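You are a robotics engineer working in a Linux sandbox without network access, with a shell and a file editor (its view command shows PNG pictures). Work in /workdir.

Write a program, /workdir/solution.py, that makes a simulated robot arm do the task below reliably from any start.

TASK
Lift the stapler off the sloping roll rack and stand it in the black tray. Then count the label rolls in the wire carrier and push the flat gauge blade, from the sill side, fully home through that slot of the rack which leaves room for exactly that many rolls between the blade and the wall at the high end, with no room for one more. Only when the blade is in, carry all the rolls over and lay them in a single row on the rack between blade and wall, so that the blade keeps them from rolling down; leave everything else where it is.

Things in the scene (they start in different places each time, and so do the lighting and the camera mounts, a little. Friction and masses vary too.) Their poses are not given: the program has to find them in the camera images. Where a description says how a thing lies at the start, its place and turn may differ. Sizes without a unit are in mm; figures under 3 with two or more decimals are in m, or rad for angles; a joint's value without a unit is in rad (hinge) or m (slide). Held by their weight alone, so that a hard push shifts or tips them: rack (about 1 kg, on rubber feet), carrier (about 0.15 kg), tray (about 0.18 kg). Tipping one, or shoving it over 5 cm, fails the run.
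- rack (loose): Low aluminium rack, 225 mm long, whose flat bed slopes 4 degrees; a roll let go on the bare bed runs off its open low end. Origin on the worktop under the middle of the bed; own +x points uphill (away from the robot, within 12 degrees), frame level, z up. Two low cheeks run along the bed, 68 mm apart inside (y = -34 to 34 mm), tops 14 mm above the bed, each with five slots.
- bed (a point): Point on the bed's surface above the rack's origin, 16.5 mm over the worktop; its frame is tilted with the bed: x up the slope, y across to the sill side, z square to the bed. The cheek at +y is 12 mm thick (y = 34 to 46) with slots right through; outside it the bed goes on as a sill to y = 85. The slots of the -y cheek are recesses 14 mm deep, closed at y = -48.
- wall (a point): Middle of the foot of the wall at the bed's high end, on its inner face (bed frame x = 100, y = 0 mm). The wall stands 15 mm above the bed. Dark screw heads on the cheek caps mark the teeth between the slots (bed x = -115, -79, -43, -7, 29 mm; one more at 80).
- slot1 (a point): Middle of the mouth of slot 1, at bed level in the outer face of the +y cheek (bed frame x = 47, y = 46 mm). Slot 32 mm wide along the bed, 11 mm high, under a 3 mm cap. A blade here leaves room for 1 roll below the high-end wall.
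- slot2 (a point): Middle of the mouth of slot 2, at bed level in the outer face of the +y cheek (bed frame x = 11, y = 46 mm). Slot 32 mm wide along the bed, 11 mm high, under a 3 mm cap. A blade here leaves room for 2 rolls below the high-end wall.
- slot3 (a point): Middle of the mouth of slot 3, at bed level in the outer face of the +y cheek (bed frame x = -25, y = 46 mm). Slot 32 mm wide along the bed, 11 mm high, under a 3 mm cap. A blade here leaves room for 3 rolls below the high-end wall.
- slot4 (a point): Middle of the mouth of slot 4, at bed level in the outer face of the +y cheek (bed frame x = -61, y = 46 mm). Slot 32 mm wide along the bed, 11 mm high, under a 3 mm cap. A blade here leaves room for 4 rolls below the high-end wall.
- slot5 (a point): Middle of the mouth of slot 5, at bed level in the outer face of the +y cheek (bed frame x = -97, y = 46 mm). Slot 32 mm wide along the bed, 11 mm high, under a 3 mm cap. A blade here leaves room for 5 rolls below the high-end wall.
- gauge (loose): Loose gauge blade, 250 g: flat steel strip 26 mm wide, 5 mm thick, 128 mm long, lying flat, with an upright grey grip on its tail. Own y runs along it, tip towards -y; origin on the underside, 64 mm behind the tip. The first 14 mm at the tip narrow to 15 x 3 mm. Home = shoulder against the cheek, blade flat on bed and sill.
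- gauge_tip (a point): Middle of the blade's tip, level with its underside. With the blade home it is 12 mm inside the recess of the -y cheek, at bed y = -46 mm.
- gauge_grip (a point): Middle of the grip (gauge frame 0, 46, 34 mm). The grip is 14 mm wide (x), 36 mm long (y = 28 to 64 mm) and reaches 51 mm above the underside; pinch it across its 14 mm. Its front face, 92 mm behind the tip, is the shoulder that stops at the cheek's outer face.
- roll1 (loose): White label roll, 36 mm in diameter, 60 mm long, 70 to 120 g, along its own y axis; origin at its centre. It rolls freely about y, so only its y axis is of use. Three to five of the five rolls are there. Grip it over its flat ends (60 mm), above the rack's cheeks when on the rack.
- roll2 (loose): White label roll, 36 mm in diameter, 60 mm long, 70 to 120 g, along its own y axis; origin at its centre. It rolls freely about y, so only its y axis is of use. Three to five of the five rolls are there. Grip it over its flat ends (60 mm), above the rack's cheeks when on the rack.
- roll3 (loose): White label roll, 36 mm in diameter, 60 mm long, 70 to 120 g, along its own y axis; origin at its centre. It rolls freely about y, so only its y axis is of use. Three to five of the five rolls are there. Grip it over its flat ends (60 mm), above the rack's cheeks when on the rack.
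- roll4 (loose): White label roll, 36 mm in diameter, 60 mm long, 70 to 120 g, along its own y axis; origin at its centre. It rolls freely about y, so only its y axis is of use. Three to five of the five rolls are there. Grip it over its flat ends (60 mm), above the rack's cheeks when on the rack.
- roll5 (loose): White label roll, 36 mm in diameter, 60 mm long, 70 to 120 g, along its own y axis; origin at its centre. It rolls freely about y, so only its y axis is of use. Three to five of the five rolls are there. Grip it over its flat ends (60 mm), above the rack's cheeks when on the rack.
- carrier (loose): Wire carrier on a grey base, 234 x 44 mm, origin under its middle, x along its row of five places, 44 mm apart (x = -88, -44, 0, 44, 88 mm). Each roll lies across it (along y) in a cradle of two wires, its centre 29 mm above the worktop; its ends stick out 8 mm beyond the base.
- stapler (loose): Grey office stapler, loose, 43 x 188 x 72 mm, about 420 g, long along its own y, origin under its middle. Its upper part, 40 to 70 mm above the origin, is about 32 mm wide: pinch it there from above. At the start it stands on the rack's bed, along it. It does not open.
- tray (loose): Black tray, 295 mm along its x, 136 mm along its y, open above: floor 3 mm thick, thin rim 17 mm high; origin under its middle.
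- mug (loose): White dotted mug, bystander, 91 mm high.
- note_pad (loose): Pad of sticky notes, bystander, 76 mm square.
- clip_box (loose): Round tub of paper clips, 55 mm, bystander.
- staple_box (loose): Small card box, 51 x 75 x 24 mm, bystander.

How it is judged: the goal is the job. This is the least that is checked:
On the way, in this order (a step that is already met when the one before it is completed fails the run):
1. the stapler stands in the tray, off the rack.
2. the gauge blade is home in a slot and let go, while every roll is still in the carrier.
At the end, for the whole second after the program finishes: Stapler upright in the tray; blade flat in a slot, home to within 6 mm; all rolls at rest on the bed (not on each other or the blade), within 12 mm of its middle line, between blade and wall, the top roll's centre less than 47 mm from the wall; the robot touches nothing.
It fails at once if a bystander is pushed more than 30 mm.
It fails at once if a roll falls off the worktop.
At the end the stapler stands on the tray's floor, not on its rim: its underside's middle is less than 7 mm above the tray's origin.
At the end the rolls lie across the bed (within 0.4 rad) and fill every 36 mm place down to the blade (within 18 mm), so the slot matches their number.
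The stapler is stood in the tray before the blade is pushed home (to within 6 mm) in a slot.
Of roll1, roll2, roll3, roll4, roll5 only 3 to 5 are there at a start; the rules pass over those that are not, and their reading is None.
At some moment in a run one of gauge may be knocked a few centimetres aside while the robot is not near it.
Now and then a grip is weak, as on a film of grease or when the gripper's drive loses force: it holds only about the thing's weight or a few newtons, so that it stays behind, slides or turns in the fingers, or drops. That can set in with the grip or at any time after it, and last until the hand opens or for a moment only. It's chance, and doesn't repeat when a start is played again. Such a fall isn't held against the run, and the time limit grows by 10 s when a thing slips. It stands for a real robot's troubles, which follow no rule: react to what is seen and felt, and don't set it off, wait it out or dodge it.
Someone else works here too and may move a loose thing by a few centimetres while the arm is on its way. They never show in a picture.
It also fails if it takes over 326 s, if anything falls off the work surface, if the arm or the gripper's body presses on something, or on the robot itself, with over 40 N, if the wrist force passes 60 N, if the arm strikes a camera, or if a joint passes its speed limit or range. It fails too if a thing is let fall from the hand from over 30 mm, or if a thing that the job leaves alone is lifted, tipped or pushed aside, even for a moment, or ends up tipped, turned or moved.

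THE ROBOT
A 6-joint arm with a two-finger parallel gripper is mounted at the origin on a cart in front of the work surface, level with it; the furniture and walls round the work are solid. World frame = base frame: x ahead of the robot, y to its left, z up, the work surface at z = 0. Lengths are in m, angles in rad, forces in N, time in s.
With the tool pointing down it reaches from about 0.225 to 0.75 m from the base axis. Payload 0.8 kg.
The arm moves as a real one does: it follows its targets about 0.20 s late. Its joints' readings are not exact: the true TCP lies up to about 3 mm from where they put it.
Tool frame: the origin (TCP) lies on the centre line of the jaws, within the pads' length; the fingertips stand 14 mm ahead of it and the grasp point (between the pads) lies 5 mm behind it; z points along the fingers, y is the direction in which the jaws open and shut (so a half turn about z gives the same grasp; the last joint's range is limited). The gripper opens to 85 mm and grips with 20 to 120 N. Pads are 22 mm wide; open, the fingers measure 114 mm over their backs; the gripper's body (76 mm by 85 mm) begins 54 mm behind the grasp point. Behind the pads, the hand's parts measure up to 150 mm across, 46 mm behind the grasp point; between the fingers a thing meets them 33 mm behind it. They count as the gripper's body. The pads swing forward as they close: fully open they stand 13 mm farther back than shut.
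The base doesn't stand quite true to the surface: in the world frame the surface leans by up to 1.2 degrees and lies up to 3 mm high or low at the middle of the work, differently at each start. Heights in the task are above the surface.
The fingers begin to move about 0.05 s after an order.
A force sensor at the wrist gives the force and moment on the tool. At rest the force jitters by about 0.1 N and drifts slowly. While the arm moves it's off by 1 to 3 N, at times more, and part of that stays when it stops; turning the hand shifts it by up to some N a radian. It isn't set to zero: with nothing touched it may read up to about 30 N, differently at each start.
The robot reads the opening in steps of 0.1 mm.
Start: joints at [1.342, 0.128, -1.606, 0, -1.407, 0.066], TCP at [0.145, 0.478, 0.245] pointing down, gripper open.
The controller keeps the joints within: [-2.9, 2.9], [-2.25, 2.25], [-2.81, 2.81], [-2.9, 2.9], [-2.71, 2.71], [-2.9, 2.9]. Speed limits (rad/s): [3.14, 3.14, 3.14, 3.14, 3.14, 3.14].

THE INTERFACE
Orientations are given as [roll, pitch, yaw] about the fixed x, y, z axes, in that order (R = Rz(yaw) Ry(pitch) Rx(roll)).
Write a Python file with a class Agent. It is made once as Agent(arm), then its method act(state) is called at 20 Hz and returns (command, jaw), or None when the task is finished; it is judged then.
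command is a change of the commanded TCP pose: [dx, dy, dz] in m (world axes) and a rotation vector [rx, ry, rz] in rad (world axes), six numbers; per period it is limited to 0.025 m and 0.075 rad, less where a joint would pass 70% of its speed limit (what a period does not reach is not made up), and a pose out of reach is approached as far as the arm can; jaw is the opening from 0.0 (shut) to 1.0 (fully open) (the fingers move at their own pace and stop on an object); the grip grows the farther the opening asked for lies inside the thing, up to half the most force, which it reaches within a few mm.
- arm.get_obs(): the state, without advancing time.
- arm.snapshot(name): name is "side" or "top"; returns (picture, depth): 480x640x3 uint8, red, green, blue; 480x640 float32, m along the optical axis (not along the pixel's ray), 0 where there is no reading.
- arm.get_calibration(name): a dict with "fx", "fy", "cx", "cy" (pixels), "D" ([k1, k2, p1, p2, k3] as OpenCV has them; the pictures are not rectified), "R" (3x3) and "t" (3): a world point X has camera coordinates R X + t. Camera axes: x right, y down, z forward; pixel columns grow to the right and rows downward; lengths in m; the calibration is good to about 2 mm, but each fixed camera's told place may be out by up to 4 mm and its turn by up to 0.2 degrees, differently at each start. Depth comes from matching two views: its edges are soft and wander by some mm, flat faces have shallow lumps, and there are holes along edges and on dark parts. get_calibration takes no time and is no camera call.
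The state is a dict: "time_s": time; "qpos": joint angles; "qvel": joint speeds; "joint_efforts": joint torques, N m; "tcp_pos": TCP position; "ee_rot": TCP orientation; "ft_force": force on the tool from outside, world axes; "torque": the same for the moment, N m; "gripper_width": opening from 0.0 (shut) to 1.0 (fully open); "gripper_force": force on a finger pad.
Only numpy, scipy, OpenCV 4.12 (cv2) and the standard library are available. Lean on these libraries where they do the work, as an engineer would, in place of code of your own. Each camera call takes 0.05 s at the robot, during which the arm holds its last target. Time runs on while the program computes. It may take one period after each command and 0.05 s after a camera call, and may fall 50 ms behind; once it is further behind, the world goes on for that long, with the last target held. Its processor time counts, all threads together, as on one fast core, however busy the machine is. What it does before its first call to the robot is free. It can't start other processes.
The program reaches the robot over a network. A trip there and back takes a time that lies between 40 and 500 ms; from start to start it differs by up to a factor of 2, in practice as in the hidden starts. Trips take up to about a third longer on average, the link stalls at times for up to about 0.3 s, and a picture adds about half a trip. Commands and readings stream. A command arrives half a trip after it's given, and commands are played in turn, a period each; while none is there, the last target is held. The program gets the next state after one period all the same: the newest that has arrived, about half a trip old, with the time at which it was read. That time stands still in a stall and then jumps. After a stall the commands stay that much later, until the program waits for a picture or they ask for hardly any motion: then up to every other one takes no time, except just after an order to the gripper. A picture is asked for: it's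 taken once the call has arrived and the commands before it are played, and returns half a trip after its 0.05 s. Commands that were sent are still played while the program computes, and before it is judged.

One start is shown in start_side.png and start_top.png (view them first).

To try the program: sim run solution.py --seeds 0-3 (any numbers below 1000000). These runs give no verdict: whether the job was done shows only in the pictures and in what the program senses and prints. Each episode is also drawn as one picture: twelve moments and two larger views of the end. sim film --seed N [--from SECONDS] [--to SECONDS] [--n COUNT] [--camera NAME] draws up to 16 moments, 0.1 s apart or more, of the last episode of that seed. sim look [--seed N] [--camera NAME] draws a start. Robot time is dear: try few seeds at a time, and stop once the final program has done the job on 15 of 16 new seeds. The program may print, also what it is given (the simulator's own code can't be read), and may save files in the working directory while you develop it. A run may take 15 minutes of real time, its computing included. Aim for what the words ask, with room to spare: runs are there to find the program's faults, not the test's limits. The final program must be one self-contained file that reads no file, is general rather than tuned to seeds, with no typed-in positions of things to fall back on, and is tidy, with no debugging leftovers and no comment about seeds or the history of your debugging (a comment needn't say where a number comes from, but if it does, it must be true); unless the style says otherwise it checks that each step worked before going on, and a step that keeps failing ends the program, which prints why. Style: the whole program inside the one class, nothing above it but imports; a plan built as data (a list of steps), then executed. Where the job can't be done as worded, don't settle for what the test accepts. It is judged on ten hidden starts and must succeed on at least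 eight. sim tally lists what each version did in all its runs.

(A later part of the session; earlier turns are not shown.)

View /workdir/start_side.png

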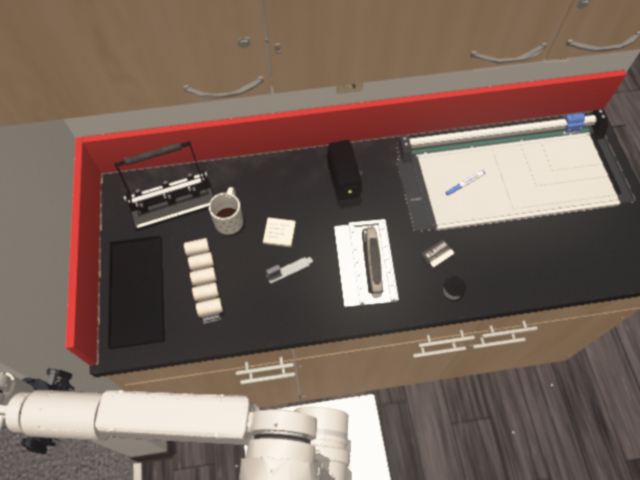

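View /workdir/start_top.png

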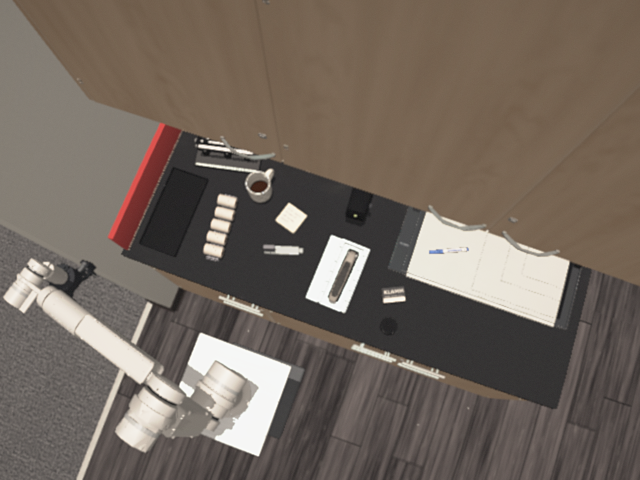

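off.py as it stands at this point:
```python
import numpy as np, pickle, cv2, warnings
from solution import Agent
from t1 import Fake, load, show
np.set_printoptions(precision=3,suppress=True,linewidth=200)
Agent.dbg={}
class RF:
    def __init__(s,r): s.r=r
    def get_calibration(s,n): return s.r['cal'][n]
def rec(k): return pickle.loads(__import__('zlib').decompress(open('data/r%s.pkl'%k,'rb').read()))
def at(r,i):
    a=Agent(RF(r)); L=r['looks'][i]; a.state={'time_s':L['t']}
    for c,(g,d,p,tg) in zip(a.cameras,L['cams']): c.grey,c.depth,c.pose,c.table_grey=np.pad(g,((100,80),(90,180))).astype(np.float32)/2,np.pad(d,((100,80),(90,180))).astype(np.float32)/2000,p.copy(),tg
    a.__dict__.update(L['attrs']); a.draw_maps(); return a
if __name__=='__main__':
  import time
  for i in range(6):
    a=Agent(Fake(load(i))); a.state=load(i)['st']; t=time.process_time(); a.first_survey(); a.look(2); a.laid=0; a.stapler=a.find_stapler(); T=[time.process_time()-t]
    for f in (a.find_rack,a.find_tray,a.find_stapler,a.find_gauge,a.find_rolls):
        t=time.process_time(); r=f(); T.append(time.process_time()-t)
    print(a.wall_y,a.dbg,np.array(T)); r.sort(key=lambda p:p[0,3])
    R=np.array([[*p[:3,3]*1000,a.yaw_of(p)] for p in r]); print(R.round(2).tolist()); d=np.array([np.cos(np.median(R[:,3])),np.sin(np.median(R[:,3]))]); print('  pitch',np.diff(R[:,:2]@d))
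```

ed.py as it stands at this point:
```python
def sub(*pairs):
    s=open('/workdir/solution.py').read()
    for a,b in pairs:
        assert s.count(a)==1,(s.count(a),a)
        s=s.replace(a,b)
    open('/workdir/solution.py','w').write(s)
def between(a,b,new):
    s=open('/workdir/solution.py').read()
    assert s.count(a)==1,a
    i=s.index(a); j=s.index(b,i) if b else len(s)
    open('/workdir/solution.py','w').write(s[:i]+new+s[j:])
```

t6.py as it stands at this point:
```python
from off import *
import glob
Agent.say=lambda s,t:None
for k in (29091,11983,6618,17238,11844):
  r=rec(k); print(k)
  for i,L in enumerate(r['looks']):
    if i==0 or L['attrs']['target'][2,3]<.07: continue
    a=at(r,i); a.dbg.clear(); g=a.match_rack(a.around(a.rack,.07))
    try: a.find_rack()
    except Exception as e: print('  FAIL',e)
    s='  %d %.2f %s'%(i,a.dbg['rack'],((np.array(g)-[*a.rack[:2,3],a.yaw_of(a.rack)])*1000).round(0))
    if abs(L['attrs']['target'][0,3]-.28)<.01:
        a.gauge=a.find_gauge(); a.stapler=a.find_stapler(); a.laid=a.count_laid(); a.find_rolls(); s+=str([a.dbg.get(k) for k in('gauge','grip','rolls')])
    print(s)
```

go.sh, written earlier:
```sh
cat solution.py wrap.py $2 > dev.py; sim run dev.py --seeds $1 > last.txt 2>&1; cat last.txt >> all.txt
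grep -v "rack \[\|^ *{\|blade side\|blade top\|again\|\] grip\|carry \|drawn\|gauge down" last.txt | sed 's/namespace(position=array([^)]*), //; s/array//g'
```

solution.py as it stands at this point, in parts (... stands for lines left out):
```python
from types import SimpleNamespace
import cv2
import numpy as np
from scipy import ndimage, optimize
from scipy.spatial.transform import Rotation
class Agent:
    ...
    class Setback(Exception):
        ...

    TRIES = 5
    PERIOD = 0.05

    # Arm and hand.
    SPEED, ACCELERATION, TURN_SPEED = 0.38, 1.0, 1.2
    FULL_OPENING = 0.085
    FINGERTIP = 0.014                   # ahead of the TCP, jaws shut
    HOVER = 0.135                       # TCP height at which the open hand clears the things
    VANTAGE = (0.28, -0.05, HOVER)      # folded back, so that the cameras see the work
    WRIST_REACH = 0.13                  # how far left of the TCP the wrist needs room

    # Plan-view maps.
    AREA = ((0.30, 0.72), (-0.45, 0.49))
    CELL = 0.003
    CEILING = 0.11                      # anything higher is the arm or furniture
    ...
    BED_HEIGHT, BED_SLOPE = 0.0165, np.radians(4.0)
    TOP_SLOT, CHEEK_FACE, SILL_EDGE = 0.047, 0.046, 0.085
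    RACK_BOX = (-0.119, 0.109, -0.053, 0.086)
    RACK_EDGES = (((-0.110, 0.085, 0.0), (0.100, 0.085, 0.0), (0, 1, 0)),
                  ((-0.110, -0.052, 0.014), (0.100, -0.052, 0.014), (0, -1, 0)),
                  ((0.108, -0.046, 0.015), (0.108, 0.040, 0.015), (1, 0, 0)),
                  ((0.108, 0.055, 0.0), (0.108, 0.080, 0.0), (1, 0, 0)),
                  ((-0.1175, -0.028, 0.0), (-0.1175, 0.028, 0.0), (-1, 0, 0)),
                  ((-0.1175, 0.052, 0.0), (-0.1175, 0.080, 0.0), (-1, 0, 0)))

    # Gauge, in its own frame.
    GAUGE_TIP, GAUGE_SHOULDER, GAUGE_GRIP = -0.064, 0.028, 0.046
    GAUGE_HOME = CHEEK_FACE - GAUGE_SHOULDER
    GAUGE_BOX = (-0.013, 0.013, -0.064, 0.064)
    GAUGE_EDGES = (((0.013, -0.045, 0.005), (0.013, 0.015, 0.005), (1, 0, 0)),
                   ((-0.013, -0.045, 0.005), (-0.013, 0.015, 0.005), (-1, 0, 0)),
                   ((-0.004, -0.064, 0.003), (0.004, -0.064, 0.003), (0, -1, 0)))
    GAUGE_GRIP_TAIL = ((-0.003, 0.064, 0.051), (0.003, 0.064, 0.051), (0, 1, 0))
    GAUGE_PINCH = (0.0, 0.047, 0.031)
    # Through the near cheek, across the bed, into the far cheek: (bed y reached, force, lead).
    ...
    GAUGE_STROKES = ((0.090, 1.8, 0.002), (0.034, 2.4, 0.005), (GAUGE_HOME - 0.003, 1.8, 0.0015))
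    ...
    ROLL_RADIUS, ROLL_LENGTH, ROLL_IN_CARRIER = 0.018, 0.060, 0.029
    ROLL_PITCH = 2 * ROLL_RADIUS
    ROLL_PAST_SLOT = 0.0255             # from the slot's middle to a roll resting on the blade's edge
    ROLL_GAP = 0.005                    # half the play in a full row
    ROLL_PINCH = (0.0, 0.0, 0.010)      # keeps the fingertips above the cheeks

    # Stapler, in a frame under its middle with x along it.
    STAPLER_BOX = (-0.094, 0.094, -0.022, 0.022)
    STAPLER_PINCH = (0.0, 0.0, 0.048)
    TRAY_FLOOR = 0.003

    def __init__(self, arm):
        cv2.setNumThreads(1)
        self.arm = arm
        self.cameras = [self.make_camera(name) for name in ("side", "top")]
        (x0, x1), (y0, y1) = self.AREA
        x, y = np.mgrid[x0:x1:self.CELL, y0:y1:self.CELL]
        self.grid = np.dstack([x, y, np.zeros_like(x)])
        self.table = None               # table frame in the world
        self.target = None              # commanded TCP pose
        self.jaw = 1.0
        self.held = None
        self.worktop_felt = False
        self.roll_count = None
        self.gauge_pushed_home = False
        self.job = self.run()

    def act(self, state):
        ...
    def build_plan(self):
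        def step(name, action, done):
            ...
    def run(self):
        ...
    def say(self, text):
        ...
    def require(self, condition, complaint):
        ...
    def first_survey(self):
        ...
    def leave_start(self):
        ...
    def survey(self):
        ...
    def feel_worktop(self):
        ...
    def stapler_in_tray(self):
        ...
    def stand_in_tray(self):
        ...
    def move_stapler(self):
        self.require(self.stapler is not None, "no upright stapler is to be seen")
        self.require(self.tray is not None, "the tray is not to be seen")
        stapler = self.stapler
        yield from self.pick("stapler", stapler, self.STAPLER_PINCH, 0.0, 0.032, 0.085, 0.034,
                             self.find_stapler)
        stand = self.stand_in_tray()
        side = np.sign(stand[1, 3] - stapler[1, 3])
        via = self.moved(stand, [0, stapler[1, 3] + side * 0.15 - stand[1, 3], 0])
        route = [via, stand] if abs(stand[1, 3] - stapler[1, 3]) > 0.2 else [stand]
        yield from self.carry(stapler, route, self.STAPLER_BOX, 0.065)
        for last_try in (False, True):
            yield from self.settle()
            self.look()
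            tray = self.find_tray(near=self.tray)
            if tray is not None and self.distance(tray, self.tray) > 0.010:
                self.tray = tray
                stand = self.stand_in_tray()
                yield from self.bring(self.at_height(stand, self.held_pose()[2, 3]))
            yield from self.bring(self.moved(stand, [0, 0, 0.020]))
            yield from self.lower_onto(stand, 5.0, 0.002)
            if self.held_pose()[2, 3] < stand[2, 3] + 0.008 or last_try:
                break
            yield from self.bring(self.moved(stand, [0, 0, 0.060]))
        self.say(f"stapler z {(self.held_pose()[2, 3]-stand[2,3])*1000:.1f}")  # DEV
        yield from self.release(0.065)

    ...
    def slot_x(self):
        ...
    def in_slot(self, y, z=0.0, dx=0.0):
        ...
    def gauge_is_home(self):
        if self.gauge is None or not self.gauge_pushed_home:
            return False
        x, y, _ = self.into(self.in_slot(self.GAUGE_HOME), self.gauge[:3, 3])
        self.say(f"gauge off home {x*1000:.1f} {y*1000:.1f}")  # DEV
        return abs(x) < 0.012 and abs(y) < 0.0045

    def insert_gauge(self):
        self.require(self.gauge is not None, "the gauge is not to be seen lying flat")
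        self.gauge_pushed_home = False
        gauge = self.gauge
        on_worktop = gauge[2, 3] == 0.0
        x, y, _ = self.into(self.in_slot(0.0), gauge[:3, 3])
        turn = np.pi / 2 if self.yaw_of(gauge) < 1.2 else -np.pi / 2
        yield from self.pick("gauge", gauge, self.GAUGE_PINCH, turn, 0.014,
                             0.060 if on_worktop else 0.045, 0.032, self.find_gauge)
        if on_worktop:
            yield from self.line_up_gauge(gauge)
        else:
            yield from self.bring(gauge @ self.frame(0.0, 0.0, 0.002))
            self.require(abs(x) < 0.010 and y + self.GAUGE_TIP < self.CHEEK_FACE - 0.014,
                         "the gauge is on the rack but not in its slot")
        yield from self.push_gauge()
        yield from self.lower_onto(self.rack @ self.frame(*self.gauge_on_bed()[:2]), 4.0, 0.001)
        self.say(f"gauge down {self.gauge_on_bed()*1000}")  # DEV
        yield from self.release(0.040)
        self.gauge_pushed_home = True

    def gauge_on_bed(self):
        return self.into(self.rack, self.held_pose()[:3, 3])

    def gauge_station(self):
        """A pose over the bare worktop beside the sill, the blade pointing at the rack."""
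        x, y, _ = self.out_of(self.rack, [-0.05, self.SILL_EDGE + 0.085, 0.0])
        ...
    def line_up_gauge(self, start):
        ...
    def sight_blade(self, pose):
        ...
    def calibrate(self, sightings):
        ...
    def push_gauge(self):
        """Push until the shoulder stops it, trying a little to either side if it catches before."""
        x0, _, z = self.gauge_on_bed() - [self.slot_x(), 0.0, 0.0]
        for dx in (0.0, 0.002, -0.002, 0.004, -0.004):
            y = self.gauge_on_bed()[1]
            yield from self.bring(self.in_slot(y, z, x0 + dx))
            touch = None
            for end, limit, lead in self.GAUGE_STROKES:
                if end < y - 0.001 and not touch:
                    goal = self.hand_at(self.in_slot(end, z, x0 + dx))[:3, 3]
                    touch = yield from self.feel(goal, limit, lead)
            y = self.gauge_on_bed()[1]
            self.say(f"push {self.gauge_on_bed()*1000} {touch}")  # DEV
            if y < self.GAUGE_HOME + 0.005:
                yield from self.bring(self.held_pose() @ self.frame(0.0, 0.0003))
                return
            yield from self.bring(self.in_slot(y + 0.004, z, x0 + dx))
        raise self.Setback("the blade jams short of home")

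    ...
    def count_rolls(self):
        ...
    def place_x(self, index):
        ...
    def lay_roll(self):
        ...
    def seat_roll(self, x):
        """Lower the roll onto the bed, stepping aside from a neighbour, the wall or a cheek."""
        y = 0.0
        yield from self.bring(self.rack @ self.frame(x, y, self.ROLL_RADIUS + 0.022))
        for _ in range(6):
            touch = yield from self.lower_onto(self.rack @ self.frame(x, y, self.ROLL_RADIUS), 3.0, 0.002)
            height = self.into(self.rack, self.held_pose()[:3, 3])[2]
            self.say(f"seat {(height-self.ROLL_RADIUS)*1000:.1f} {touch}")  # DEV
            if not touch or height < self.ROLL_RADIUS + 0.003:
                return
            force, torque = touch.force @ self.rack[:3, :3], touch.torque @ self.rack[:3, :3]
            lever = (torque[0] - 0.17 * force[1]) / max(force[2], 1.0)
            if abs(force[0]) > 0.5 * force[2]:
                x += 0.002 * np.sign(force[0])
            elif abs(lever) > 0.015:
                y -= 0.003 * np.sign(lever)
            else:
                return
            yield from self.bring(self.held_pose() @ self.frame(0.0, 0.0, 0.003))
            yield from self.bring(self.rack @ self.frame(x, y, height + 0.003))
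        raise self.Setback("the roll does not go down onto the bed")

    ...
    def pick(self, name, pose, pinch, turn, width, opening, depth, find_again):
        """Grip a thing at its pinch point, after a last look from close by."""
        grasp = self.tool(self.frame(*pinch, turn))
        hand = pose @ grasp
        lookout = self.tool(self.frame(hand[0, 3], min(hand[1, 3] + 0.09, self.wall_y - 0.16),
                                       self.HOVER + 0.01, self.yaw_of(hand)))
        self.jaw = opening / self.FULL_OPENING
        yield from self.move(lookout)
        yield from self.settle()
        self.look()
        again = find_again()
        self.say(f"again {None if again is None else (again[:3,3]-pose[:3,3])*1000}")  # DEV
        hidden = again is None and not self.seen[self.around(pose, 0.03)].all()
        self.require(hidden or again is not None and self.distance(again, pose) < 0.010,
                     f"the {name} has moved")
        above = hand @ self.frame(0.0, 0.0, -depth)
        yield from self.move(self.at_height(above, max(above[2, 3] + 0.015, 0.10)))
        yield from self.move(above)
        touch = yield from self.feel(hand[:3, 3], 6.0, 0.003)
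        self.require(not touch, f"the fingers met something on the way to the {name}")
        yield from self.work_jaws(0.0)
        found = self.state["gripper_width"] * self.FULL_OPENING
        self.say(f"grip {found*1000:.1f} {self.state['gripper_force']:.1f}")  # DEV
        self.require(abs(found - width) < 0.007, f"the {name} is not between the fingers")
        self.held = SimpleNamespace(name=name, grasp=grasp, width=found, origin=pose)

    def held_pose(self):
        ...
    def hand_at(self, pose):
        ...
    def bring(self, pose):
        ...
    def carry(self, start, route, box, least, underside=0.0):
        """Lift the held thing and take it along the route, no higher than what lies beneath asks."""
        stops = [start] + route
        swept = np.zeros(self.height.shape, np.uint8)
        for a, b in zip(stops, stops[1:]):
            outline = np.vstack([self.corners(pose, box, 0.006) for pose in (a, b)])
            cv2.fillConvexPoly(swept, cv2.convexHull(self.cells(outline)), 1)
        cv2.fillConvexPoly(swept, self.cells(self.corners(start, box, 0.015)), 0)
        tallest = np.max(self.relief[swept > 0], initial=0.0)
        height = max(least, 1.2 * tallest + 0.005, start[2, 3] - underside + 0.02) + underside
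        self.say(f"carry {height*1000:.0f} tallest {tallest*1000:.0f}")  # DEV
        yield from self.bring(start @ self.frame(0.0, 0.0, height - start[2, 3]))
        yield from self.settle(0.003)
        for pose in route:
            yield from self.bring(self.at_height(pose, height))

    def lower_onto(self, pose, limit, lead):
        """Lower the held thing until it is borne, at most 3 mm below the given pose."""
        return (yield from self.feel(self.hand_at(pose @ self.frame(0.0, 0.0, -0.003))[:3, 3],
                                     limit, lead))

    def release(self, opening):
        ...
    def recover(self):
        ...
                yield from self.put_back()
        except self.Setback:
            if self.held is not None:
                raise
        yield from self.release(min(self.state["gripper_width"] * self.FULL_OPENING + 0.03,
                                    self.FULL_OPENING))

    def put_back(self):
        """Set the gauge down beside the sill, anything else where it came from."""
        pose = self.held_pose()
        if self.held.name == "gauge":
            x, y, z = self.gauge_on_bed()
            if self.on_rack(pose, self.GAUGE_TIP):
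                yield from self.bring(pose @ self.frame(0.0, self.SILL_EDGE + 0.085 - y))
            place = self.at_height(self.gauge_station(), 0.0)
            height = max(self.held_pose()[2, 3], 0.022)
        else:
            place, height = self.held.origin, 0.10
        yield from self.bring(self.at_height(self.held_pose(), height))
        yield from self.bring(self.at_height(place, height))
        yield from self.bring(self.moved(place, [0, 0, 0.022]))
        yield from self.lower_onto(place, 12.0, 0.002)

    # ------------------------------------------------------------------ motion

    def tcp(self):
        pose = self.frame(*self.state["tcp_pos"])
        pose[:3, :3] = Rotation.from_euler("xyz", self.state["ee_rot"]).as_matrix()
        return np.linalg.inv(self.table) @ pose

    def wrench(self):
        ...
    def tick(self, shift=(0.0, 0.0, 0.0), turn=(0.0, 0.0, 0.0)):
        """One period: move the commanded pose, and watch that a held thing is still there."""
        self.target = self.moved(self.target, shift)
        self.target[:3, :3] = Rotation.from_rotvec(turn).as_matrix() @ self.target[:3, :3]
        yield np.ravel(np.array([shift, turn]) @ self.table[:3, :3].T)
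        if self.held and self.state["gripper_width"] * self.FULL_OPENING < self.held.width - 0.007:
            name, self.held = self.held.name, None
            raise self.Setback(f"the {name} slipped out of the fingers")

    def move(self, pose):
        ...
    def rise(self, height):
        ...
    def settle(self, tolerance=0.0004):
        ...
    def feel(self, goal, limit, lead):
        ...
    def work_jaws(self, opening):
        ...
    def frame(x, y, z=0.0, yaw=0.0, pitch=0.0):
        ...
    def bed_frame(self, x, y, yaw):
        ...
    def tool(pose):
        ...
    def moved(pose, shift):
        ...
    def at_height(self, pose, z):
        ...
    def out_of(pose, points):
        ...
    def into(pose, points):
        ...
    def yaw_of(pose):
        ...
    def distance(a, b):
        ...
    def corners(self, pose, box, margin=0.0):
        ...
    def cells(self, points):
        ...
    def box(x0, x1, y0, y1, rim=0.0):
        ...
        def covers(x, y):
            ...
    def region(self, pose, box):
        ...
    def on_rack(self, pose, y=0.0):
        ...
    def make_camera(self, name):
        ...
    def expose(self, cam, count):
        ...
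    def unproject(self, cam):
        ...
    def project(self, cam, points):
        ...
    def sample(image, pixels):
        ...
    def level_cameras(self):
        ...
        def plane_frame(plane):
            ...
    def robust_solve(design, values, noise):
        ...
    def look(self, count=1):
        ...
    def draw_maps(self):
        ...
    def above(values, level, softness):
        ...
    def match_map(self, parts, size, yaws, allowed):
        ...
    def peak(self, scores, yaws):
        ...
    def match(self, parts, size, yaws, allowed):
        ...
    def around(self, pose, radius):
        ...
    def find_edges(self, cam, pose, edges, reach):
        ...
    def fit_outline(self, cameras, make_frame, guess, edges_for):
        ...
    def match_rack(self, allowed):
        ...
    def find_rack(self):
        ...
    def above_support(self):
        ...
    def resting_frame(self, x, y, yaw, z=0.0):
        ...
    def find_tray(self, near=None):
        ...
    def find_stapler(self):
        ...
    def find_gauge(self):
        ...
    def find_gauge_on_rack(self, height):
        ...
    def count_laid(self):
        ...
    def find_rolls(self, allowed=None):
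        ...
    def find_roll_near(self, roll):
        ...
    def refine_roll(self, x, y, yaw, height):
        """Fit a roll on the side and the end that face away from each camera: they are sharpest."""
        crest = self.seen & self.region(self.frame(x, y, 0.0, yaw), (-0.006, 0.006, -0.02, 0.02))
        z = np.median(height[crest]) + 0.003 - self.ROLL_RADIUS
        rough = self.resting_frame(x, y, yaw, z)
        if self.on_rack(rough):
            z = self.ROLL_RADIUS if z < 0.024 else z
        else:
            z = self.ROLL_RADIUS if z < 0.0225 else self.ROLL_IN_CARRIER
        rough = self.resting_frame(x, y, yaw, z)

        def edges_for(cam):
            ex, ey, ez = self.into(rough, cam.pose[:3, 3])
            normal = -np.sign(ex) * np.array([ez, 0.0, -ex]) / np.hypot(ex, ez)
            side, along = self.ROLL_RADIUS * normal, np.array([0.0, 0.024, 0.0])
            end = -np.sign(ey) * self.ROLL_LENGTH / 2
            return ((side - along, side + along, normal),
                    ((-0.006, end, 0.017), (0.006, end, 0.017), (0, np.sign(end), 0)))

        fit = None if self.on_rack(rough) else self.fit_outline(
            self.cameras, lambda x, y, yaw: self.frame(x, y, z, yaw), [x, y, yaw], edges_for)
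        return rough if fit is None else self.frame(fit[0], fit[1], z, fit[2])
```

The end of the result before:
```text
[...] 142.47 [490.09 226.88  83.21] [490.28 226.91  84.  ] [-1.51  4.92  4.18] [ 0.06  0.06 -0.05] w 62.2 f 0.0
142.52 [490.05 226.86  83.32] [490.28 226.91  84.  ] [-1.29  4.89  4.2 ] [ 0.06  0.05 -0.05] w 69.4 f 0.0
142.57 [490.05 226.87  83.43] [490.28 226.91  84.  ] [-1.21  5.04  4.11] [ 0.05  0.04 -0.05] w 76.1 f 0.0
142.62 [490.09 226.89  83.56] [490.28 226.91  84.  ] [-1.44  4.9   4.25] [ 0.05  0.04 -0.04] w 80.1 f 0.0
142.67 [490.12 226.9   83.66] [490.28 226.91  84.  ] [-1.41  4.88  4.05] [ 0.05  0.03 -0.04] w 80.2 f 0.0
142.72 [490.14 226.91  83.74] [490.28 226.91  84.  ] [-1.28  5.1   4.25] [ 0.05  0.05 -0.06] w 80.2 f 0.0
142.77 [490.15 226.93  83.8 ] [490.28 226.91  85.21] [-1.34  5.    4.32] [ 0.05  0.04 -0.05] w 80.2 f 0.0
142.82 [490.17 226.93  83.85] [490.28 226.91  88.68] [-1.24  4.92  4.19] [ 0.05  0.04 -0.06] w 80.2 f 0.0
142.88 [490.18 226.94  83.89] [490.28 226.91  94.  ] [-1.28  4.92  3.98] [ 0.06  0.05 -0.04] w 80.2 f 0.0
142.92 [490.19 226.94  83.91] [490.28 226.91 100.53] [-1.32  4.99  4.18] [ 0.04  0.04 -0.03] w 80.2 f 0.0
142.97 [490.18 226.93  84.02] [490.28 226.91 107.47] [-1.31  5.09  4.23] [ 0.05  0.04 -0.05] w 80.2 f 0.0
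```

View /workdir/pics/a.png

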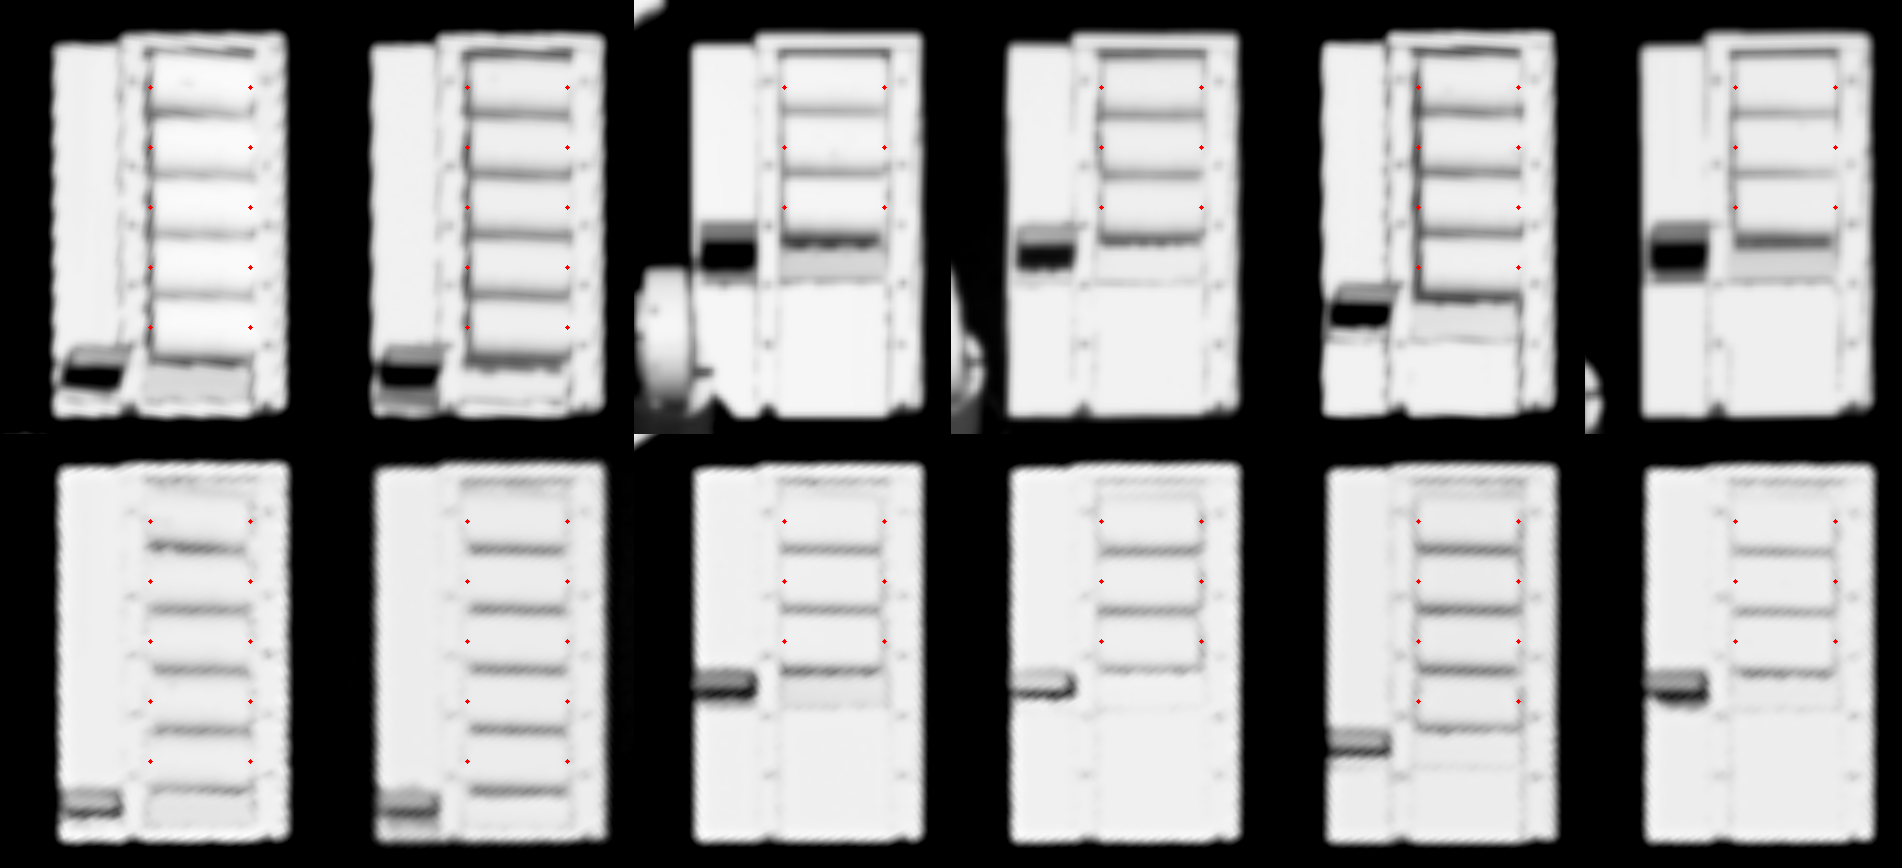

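```bash
cd /workdir; cat > fault.py <<'E'

_B=Agent
class Agent(_B):
    SETS={
     '29091':[('roll',lambda s,b:b[1]<.30),('roll',lambda s,b:s.laid==1 and b[1]<.07)],
     '37750':[('stapler',lambda s,b:b[1]>.17),('gauge',lambda s,b:b[1]<.121),('roll',lambda s,b:s.laid==1 and b[1]<.005)],
    }
    def act(s,st):
        r=super().act(st)
        if r is None: return r
        if not hasattr(s,'faults'): s.faults=list(s.SETS.get('%d'%(abs(s.rec['cal']['side']['t'][0])*1e6),[])); s.left=0
        if s.held and s.faults and s.faults[0][0]==s.held.name and s.faults[0][1](s,s.into(s.rack,(s.tcp()@np.linalg.inv(s.held.grasp))[:3,3])):
            s.say('INJECT drop %s at %s'%(s.held.name,s.tcp()[:3,3]*1000)); s.faults.pop(0); s.left=6; s.fw=(s.held.width+.004)/.085
        if s.left>0:
            s.left-=1; return r[0],s.fw
        return r
E
time bash go.sh 3,7 fault.py
```

```text
seed 3: ran (228.46 s, 13.12 s of it while the program computed)
  peaks (forces smoothed over 0.04 s; joint_speed as a share of its limit): {'wrist_N': 13.98, 'joint_speed': 0.42}; upsets: ['tray was moved 25 mm at 26.7 s', 'gauge knocked at 39.0 s']
  printed:
    [   4.8 s] feel the worktop
    [  11.6 s] worktop 2.1
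    [  13.9 s] stand the stapler in the tray
    [  33.9 s] stapler z 1.2
    [  38.0 s] count the rolls
    [  38.0 s] 5 rolls: the blade goes into slot 5
    [  40.1 s] push the gauge home
    [  55.9 s] calib [ 1.71 -2.33  1.19 -2.96  2.04] res [-0.23 -0.11  0.24  0.13  0.23  0.11 -0.24 -0.13]
    [  61.5 s] sill [-97.   118.     0.17] force=([-0.05,  0.23,  2.44]), torque=([-0.13,  0.06, -0.03]))
    [  76.7 s] push [-97.02  18.35   2.67] force=([0.26, 2.28, 0.33]), torque=([ 0.41, -0.02,  0.04]))
    [  83.7 s] gauge off home 3.8 -0.5
    [  83.7 s] lay roll 1
    [  94.8 s] INJECT drop roll at [430.34  63.66  89.13]
    [  95.0 s] WEAK roll f 0.0 w 62.1
    [  95.3 s] WEAK roll f 0.0 w 55.2
    [  95.3 s] setback: the roll slipped out of the fingers
    [  98.2 s] gauge off home 3.8 -0.4
    [  98.2 s] lay roll 1
    [ 115.6 s] seat 0.4 force=([-0.92,  0.6 ,  4.96]), torque=([0.13, 0.14, 0.01]))
    [ 118.7 s] gauge off home 3.8 -0.5
    [ 118.7 s] lay roll 2
    [ 128.6 s] WEAK roll f 10.9 w 59.5
    [ 128.9 s] WEAK roll f 1.6 w 59.6
    [ 129.1 s] setback: the roll slipped out of the fingers
    [ 132.7 s] gauge off home 3.8 -0.6
    [ 132.7 s] lay roll 2
    [ 136.5 s] setback: the roll has moved
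    [ 141.6 s] gauge off home 3.8 -0.5
    [ 141.6 s] lay roll 2
    [ 155.1 s] INJECT drop roll at [ 463.4  -155.77   84.29]
    [ 155.2 s] WEAK roll f 9.3 w 59.5
    [ 155.5 s] WEAK roll f 0.0 w 60.7
    [ 155.6 s] setback: the roll slipped out of the fingers
    [ 158.8 s] gauge off home 3.8 -0.4
    [ 158.8 s] lay roll 3
    [ 168.6 s] WEAK roll f 25.4 w 59.1
    [ 168.8 s] WEAK roll f 23.0 w 59.2
    [ 169.1 s] WEAK roll f 23.0 w 59.2
    [ 169.4 s] WEAK roll f 23.0 w 59.2
    [ 169.7 s] WEAK roll f 23.0 w 59.2
    [ 170.0 s] WEAK roll f 23.0 w 59.2
    [ 170.3 s] WEAK roll f 23.0 w 59.2
    [ 170.6 s] WEAK roll f 23.0 w 59.2
    [ 170.9 s] WEAK roll f 23.0 w 59.2
    [ 171.2 s] WEAK roll f 23.0 w 59.2
    [ 171.7 s] WEAK roll f 23.0 w 59.2
    [ 172.0 s] WEAK roll f 23.0 w 59.2
    [ 172.3 s] WEAK roll f 23.0 w 59.2
    [ 172.6 s] WEAK roll f 23.0 w 59.2
    [ 172.9 s] WEAK roll f 23.0 w 59.2
    [ 173.2 s] WEAK roll f 23.0 w 59.2
    [ 173.5 s] WEAK roll f 23.0 w 59.2
    [ 173.8 s] WEAK roll f 23.0 w 59.2
    [ 174.1 s] WEAK roll f 23.0 w 59.2
    [ 174.4 s] WEAK roll f 23.0 w 59.2
    [ 174.6 s] WEAK roll f 23.0 w 59.2
    [ 174.9 s] WEAK roll f 23.0 w 59.2
    [ 175.2 s] WEAK roll f 23.0 w 59.2
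    [ 175.5 s] WEAK roll f 23.0 w 59.2
    [ 175.8 s] WEAK roll f 23.0 w 59.2
    [ 176.0 s] WEAK roll f 23.0 w 59.2
    [ 176.3 s] WEAK roll f 23.0 w 59.2
    [ 176.6 s] WEAK roll f 23.0 w 59.2
    [ 176.9 s] WEAK roll f 23.0 w 59.2
    [ 177.2 s] WEAK roll f 23.0 w 59.2
    [ 177.5 s] WEAK roll f 23.0 w 59.2
    [ 177.7 s] seat -0.6 force=([-1.02,  0.48,  3.14]), torque=([0.13, 0.04, 0.02]))
    [ 181.0 s] gauge off home 3.8 -0.4
    [ 181.0 s] lay roll 4
    [ 199.2 s] seat -0.0 force=([-1.17,  0.59,  5.26]), torque=([0.14, 0.2 , 0.  ]))
    [ 202.4 s] gauge off home 3.8 -0.4
    [ 202.4 s] lay roll 5
    [ 221.8 s] seat 0.1 force=([-0.96,  0.42,  4.25]), torque=([0.12, 0.13, 0.02]))
    [ 225.2 s] gauge off home 3.8 -0.5
    [ 225.2 s] done: 5 rolls lie between blade and wall
    REC 29091
seed 7: ran (52.83 s, 5.85 s of it while the program computed)
  peaks (forces smoothed over 0.04 s; joint_speed as a share of its limit): {'wrist_N': 12.18, 'joint_speed': 0.38}; upsets: ['gauge knocked at 15.2 s']
  printed:
    [   5.3 s] feel the worktop
    [  14.0 s] worktop -2.7
    [  16.4 s] stand the stapler in the tray
    [  28.8 s] INJECT drop stapler at [483.3    6.81 112.96]
    [  29.0 s] WEAK stapler f 32.0 w 31.7
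    [  29.3 s] WEAK stapler f 0.0 w 35.2
    [  29.4 s] setback: the stapler slipped out of the fingers
    [  32.9 s] stand the stapler in the tray
    [  32.9 s] setback: no upright stapler is to be seen
    [  36.5 s] stand the stapler in the tray
    [  36.5 s] setback: no upright stapler is to be seen
    [  39.8 s] stand the stapler in the tray
    [  39.8 s] setback: no upright stapler is to be seen
    [  44.8 s] stand the stapler in the tray
    [  44.8 s] setback: no upright stapler is to be seen
    [  49.6 s] giving up: could not stand the stapler in the tray in 5 tries
    REC 37750
2 run

real	6m9.717s
user	0m0.047s
sys	0m0.004s
```

```bash
cd /workdir; sim film --seed 7 --from 28.7 --to 30.3 --n 8 --camera top; sim film --seed 3 --from 94.8 --to 101 --n 12 --camera top; grep -A32 "^seed 7" last.txt | tail -18; grep -A12 "129.1 s\] setb" last.txt; cat > t8.py <<'E'
from off import *
import sys
ims=[]
for arg in sys.argv[1:]:
    k,t=arg.split(':'); r=rec(k); i=int(np.argmin([abs(L['t']-float(t)) for L in r['looks']])); ims.append(show(at(r,i)))
cv2.imwrite('pics/a.png',np.vstack(ims))
E
python3 t8.py 37750:32.9 29091:98.2 29091:132.7 29091:136.5
```

View /workdir/pics/a.png

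```text
picture: /workdir/pics/part_0_7.png
picture: /workdir/pics/part_1_3.png
           {'rack': np.float64(0.71), 'tray': '[0.787 0.483 0.36  0.   ]', 'stapler': '[ 0.409  0.714 -0.219 -1.1  ]', 'gauge': '[ 0.863  0.528  0.036 -0.524]'}
    [  32.9 s] stand the stapler in the tray
    [  32.9 s] setback: no upright stapler is to be seen
    [  36.5 s] rack [ 519.06 -172.76 -108.61]
           {'rack': np.float64(0.72), 'tray': '[0.783 0.483 0.357 0.   ]', 'stapler': '[ 0.407  0.717 -0.222 -1.1  ]', 'gauge': '[ 0.866  0.528  0.036 -0.524]'}
    [  36.5 s] stand the stapler in the tray
    [  36.5 s] setback: no upright stapler is to be seen
    [  39.8 s] rack [ 519.07 -172.76 -108.61]
           {'rack': np.float64(0.72), 'tray': '[0.789 0.483 0.357 0.   ]', 'stapler': '[ 0.414  0.717 -0.222 -1.1  ]', 'gauge': '[ 0.849  0.528  0.036 -0.524]'}
    [  39.8 s] stand the stapler in the tray
    [  39.8 s] setback: no upright stapler is to be seen
    [  44.8 s] rack [ 519.07 -172.76 -108.62]
           {'rack': np.float64(0.71), 'tray': '[0.784 0.483 0.36  0.   ]', 'stapler': '[ 0.406  0.714 -0.222 -1.1  ]', 'gauge': '[ 0.867  0.528  0.036 -0.524]'}
    [  44.8 s] stand the stapler in the tray
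    [  44.8 s] setback: no upright stapler is to be seen
--
seed 7 drawn, picture: /workdir/pics/film_20_7.png
2 run
    [ 129.1 s] setback: the roll slipped out of the fingers
    [ 132.7 s] rack [ 500.36 -222.37   34.6 ]
           {'rack': np.float64(0.81), 'tray': '[0.85  0.459 0.36  0.   ]', 'stapler': '[0.964 0.462 0.363 0.052]', 'gauge': '[0.593 0.669 0.039 0.175]', 'grip': '[ 0.992  0.402 -0.162]', 'pen': [[37, 37], [2, 2]]}
    [ 132.7 s] gauge off home 3.8 -0.6
    [ 132.7 s] lay roll 2
    [ 136.5 s] again [ -1.45 -13.71   0.  ]
    [ 136.5 s] setback: the roll has moved
    [ 141.6 s] rack [ 500.36 -222.37   34.64]
           {'rack': np.float64(0.82), 'tray': '[0.845 0.459 0.36  0.   ]', 'stapler': '[0.971 0.462 0.363 0.052]', 'gauge': '[0.575 0.666 0.039 0.175]', 'grip': '[ 0.987  0.402 -0.162]', 'pen': [[37, 36], [3, 3]]}
    [ 141.6 s] gauge off home 3.8 -0.5
    [ 141.6 s] lay roll 2
    [ 145.4 s] again [0.02 1.59 0.  ]
    [ 151.1 s] grip 58.1 62.2
```

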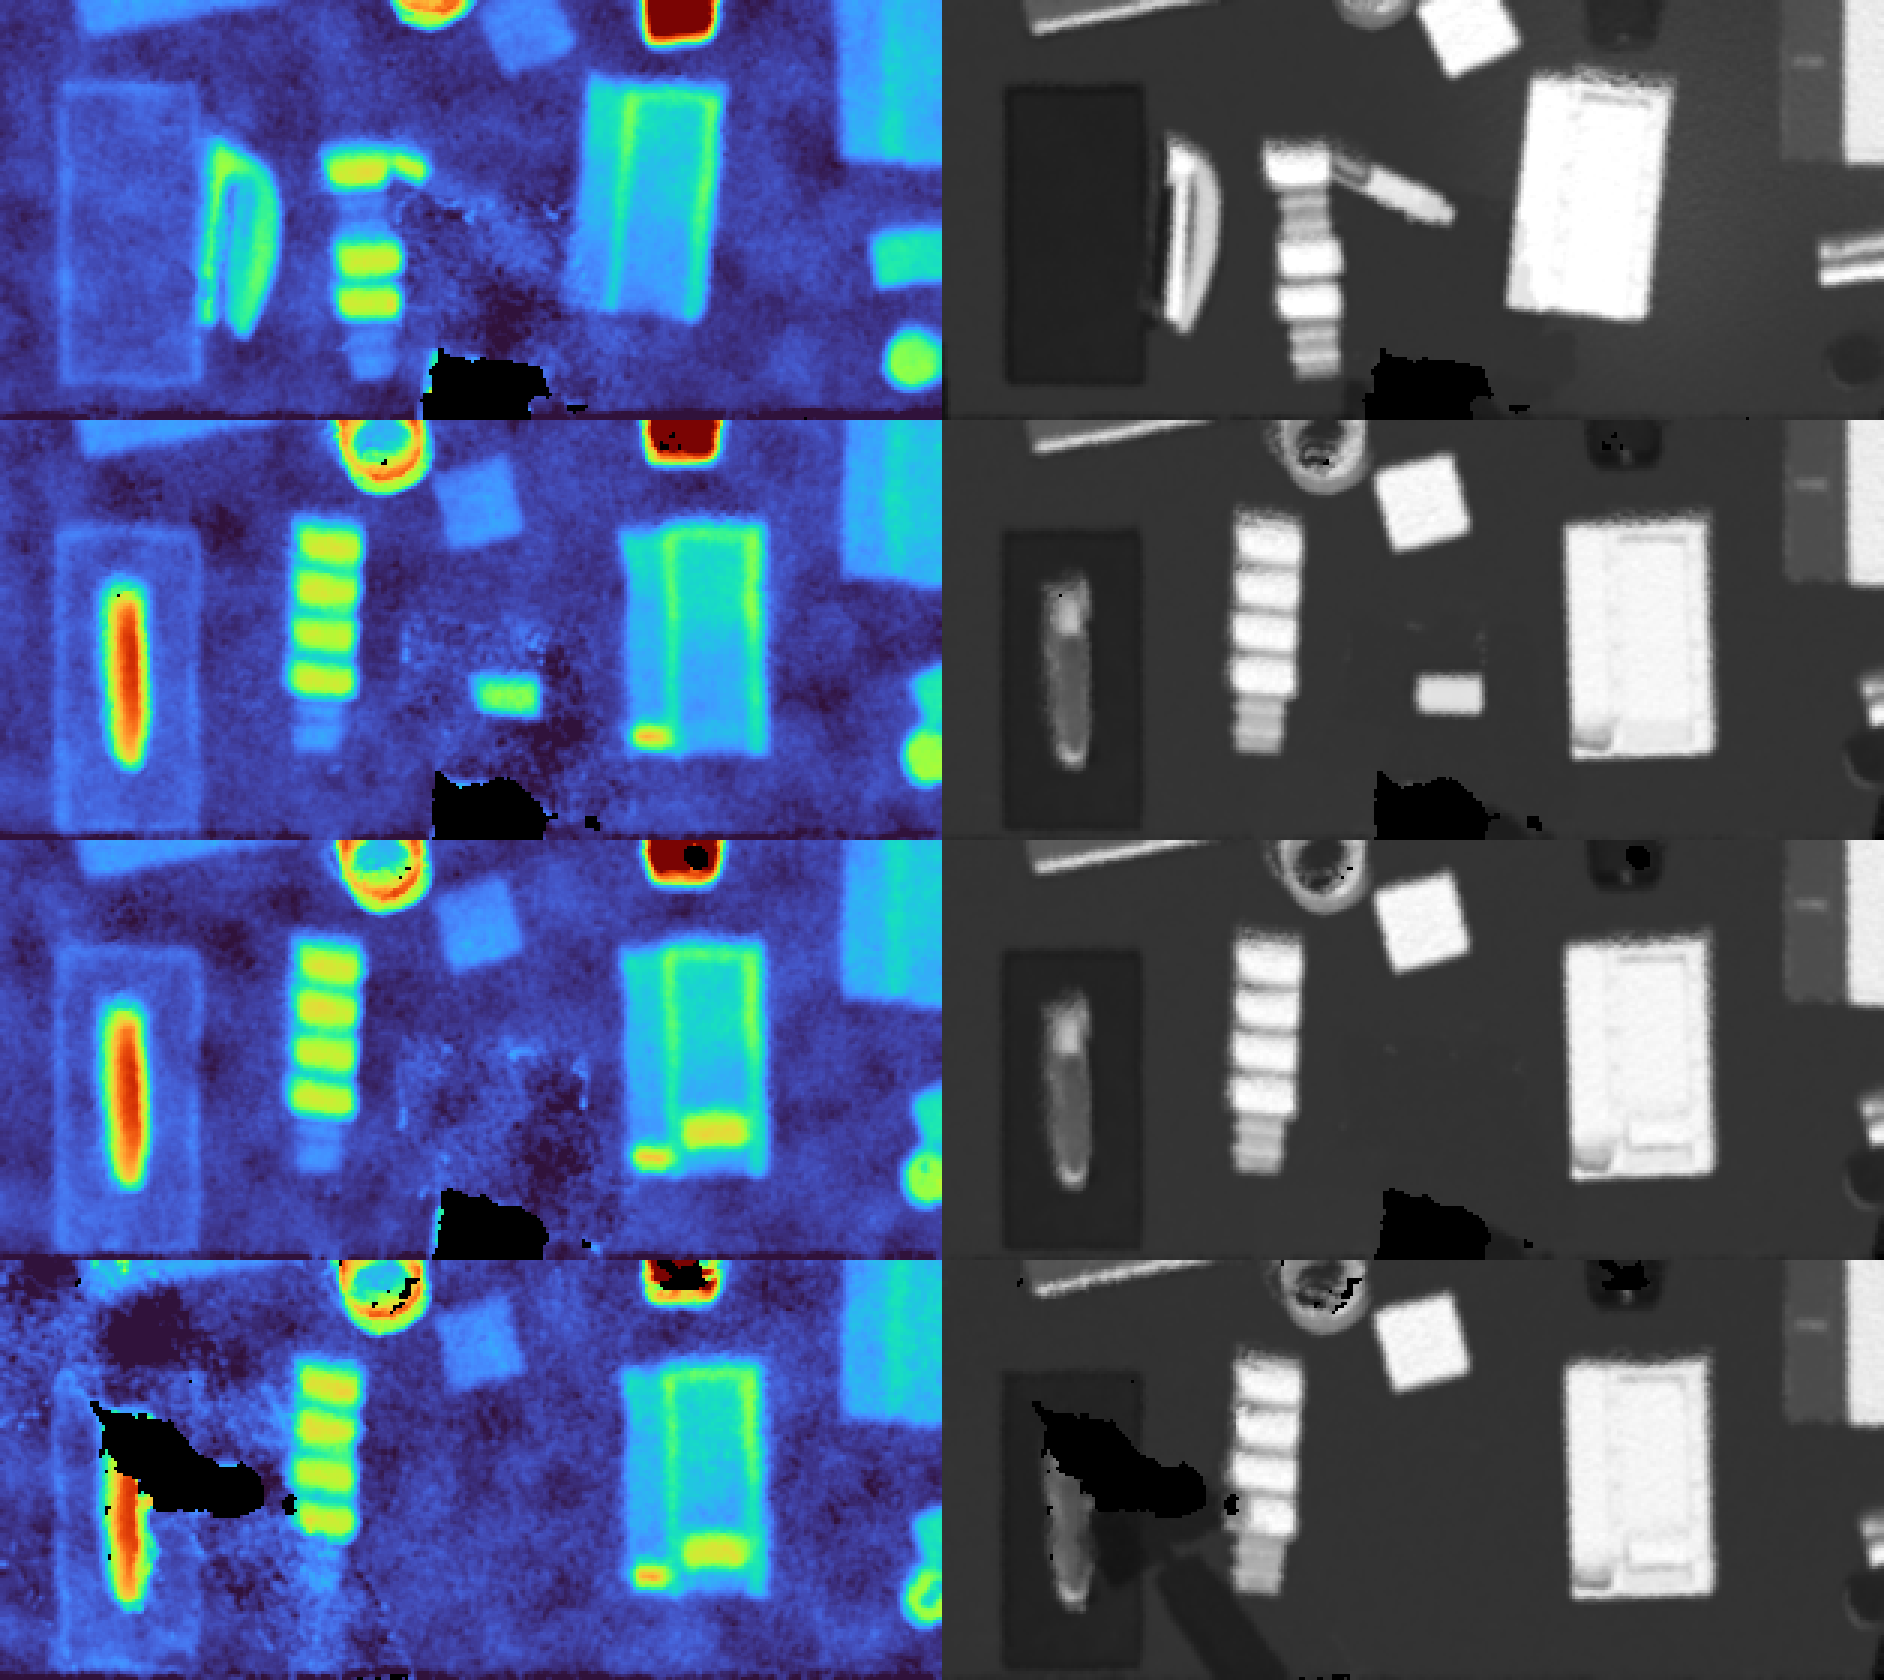

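```bash
cd /workdir; python3 - <<'E'
from ed import *
between("        self.gauge_pushed_home = False\n        gauge = self.gauge","    def gauge_on_bed",'''        gauge = self.gauge
        clear_of_rack = gauge[2, 3] == 0.0 and not self.tip_over_rack(gauge)
        turn = np.pi / 2 if self.yaw_of(gauge) < 1.2 else -np.pi / 2
        yield from self.pick("gauge", gauge, self.GAUGE_PINCH, turn, 0.014,
                             0.060 if clear_of_rack else 0.045, 0.032, self.find_gauge)
        if clear_of_rack:
            yield from self.line_up_gauge(gauge)
        else:
            x, y, _ = self.gauge_on_bed()
            self.require(abs(x - self.slot_x()) < 0.012 and y < self.GAUGE_BALANCED,
                         "the gauge is at the rack but not flat in its slot")
            yield from self.bring(gauge @ self.frame(0.0, 0.0, 0.002))
        yield from self.push_gauge()
        yield from self.lower_onto(self.rack @ self.frame(*self.gauge_on_bed()[:2]), 4.0, 0.001)
        self.say(f"gauge down {self.gauge_on_bed()*1000}")  # DEV
        yield from self.release(0.040)

    def tip_over_rack(self, gauge):
        return self.on_rack(gauge, self.GAUGE_TIP - 0.006)

''')
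between("    def put_back(self)","    # ------------------------------------------------------------------ motion",'''    def put_back(self):
        """Set the gauge down on the worktop, anything else where it came from."""
        pose, place = self.held_pose(), self.held.origin
        height = 0.10
        if self.held.name == "gauge":
            place, height = self.frame(*pose[:2, 3], 0.0, self.yaw_of(pose)), 0.025
            if self.tip_over_rack(pose):
                way_out = self.SILL_EDGE + 0.085 - self.gauge_on_bed()[1]
                yield from self.bring(pose @ self.frame(0.0, 0.0, 0.001))
                yield from self.bring(pose @ self.frame(0.0, way_out, 0.001))
                place = self.at_height(self.gauge_station(), 0.0)
        if self.distance(pose, place) > 0.010:
            yield from self.bring(self.at_height(self.held_pose(), height))
            yield from self.bring(self.at_height(place, height))
        yield from self.approach(place)
        yield from self.lower_onto(place, 10.0, 0.0025)

''')
sub(("        self.gauge_pushed_home = False\n",""),
("if self.gauge is None or not self.gauge_pushed_home:","if self.gauge is None:"),
("    GAUGE_BOX =","    GAUGE_BALANCED = 0.058              # bed y up to which it lies flat on the sill by itself\n    GAUGE_BOX ="),
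("    FINGERTIP = 0.014 ","    FIRM_GRIP = 40.0                    # pad force, N; a sound grip reads about 60\n    FINGERTIP = 0.014 "),
("width=found, origin=pose)","width=found, origin=pose, faltered=False)"),
("""        if self.held and self.state["gripper_width"] * self.FULL_OPENING < self.held.width - 0.007:
            name, self.held = self.held.name, None
            raise self.Setback(f"the {name} slipped out of the fingers")
""","""        if self.held:
            self.held.faltered |= self.state["gripper_force"] < self.FIRM_GRIP
            if self.state["gripper_width"] * self.FULL_OPENING < self.held.width - 0.007:
                name, self.held = self.held.name, None
                raise self.Setback(f"the {name} slipped out of the fingers")
"""),
("""        yield from self.settle(0.003)
""","""        yield from self.settle(0.003)
        self.require(not self.held.faltered, f"the grip on the {self.held.name} gave way in lifting")
"""),
("    def lower_onto(self","""    def approach(self, pose):
        \"\"\"Come down to just over a pose; less far if the thing may have slid down in the fingers.\"\"\"
        clearance = min(0.045 if self.held.faltered else 0.022, self.held_pose()[2, 3] - pose[2, 3])
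        yield from self.bring(pose @ self.frame(0.0, 0.0, max(clearance, 0.0)))

    def lower_onto(self"""),
("yield from self.bring(self.moved(stand, [0, 0, 0.020]))","yield from self.approach(stand)"),
("yield from self.bring(self.rack @ self.frame(x, y, self.ROLL_RADIUS + 0.022))","yield from self.approach(self.rack @ self.frame(x, y, self.ROLL_RADIUS))"),
("STAPLER_PINCH = (0.0, 0.0, 0.048)","STAPLER_PINCH = (0.0, 0.0, 0.051)"),
("""                yield from self.bring(self.held_pose() @ self.frame(0.0, 0.0003))
                return
""","""                yield from self.bring(self.held_pose() @ self.frame(0.0, 0.0003))
                return
            if self.held.faltered and y < self.GAUGE_BALANCED - 0.010:
                return                  # it can be let go here and gripped afresh
"""),
("        lookout = self.tool(self.frame(hand[0, 3], min(hand[1, 3] + 0.09,","        self.require(hand[1, 3] + self.WRIST_REACH - 0.015 < self.wall_y, f\"the {name} is too near the wall\")\n        lookout = self.tool(self.frame(hand[0, 3], min(hand[1, 3] + 0.10,"),
("        return rough if fit is None else self.frame(fit[0], fit[1], z, fit[2])","""        if fit is None or np.linalg.norm(fit[:2] - [x, y]) > 0.009:
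            return rough
        return self.frame(fit[0], fit[1], z, fit[2])"""),
("        rough = self.resting_frame(x, y, yaw, z)\n        if self.on_rack(rough):","        self.dbg.setdefault('z', []).append(round(float(z) * 1000))  # DEV\n        rough = self.resting_frame(x, y, yaw, z)\n        if self.on_rack(rough):"),
)
E
cat > t6.py <<'E'
from off import *
import glob
Agent.say=lambda s,t:None
for k in (29091,11983,6618,17238,11844,7895,3415):
  r=rec(k); z=[]
  for i,L in enumerate(r['looks']):
    if i==0 or abs(L['attrs']['target'][0,3]-.28)>.01: continue
    a=at(r,i); a.dbg.clear(); a.gauge=a.find_gauge(); a.stapler=a.find_stapler(); a.laid=a.count_laid(); a.find_rolls(); z.append(a.dbg.get('z'))
  print(k,z)
E
python3 t6.py
```

```text
29091 [[32, 32, 30, 31, 33], [32, 29, 31, 29, 32], [32, 30, 32, 33, 32], [32, 32, 32, 29, 32], [33, 30, 32, 32, 33], [32, 31, 30, 31, 33], [30, 21, 29, 31, 31], [30, 29, 32, 32], [30, 30, 32, 33], [32, 31, 30, 32], [30, 33, 33], [32, 32], [31], None]
11983 [[30, 28, 31, 31, 31], [31, 29, 30, 30, 33], [31, 30, 30, 29, 32], [30, 31, 29, 30, 31], [31, 31, 31, 31, 31], [30, 30, 31, 32, 32], [30, 30, 30, 31], [29, 29, 31], [31, 29], [30], None]
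6618 [[30, 29, 28, 28], [30, 28, 28, 28], [28, 31, 29, 28], [31, 27, 28, 27], [30, 28, 27, 28], [29, 31, 29, 29], [27, 29, 27], [29, 30], [29], None]
17238 [[29, 28, 31], [29, 29, 30], [30, 29, 30], [29, 29, 30], [30, 29, 30], [30, 29, 30], [29, 31], [30], None]
11844 [[29, 30, 30, 31], [30, 30, 30, 31], [31, 30, 31, 31], [30, 28, 30, 32], [30, 29, 31, 31], [30, 30, 32, 31], [30, 31, 32], [29, 32, 31], [29, 33, 32], [30, 32, 32], [30, 31, 31]]
7895 [[30, 30, 31], [32, 31, 30], [32, 33, 31], [31, 30, 31], [32, 30, 32], [32, 31, 30], [31, 32], [32], [32], None]
3415 [[31, 31, 31, 32], [30, 31, 31, 31], [30, 30, 31, 29], [31, 31, 31, 32], [31, 29, 31, 31], [30, 31, 31, 31], [30, 31, 31, 31], [30, 30, 29, 31], [31, 30, 31, 32], [30, 31, 31, 30]]
```

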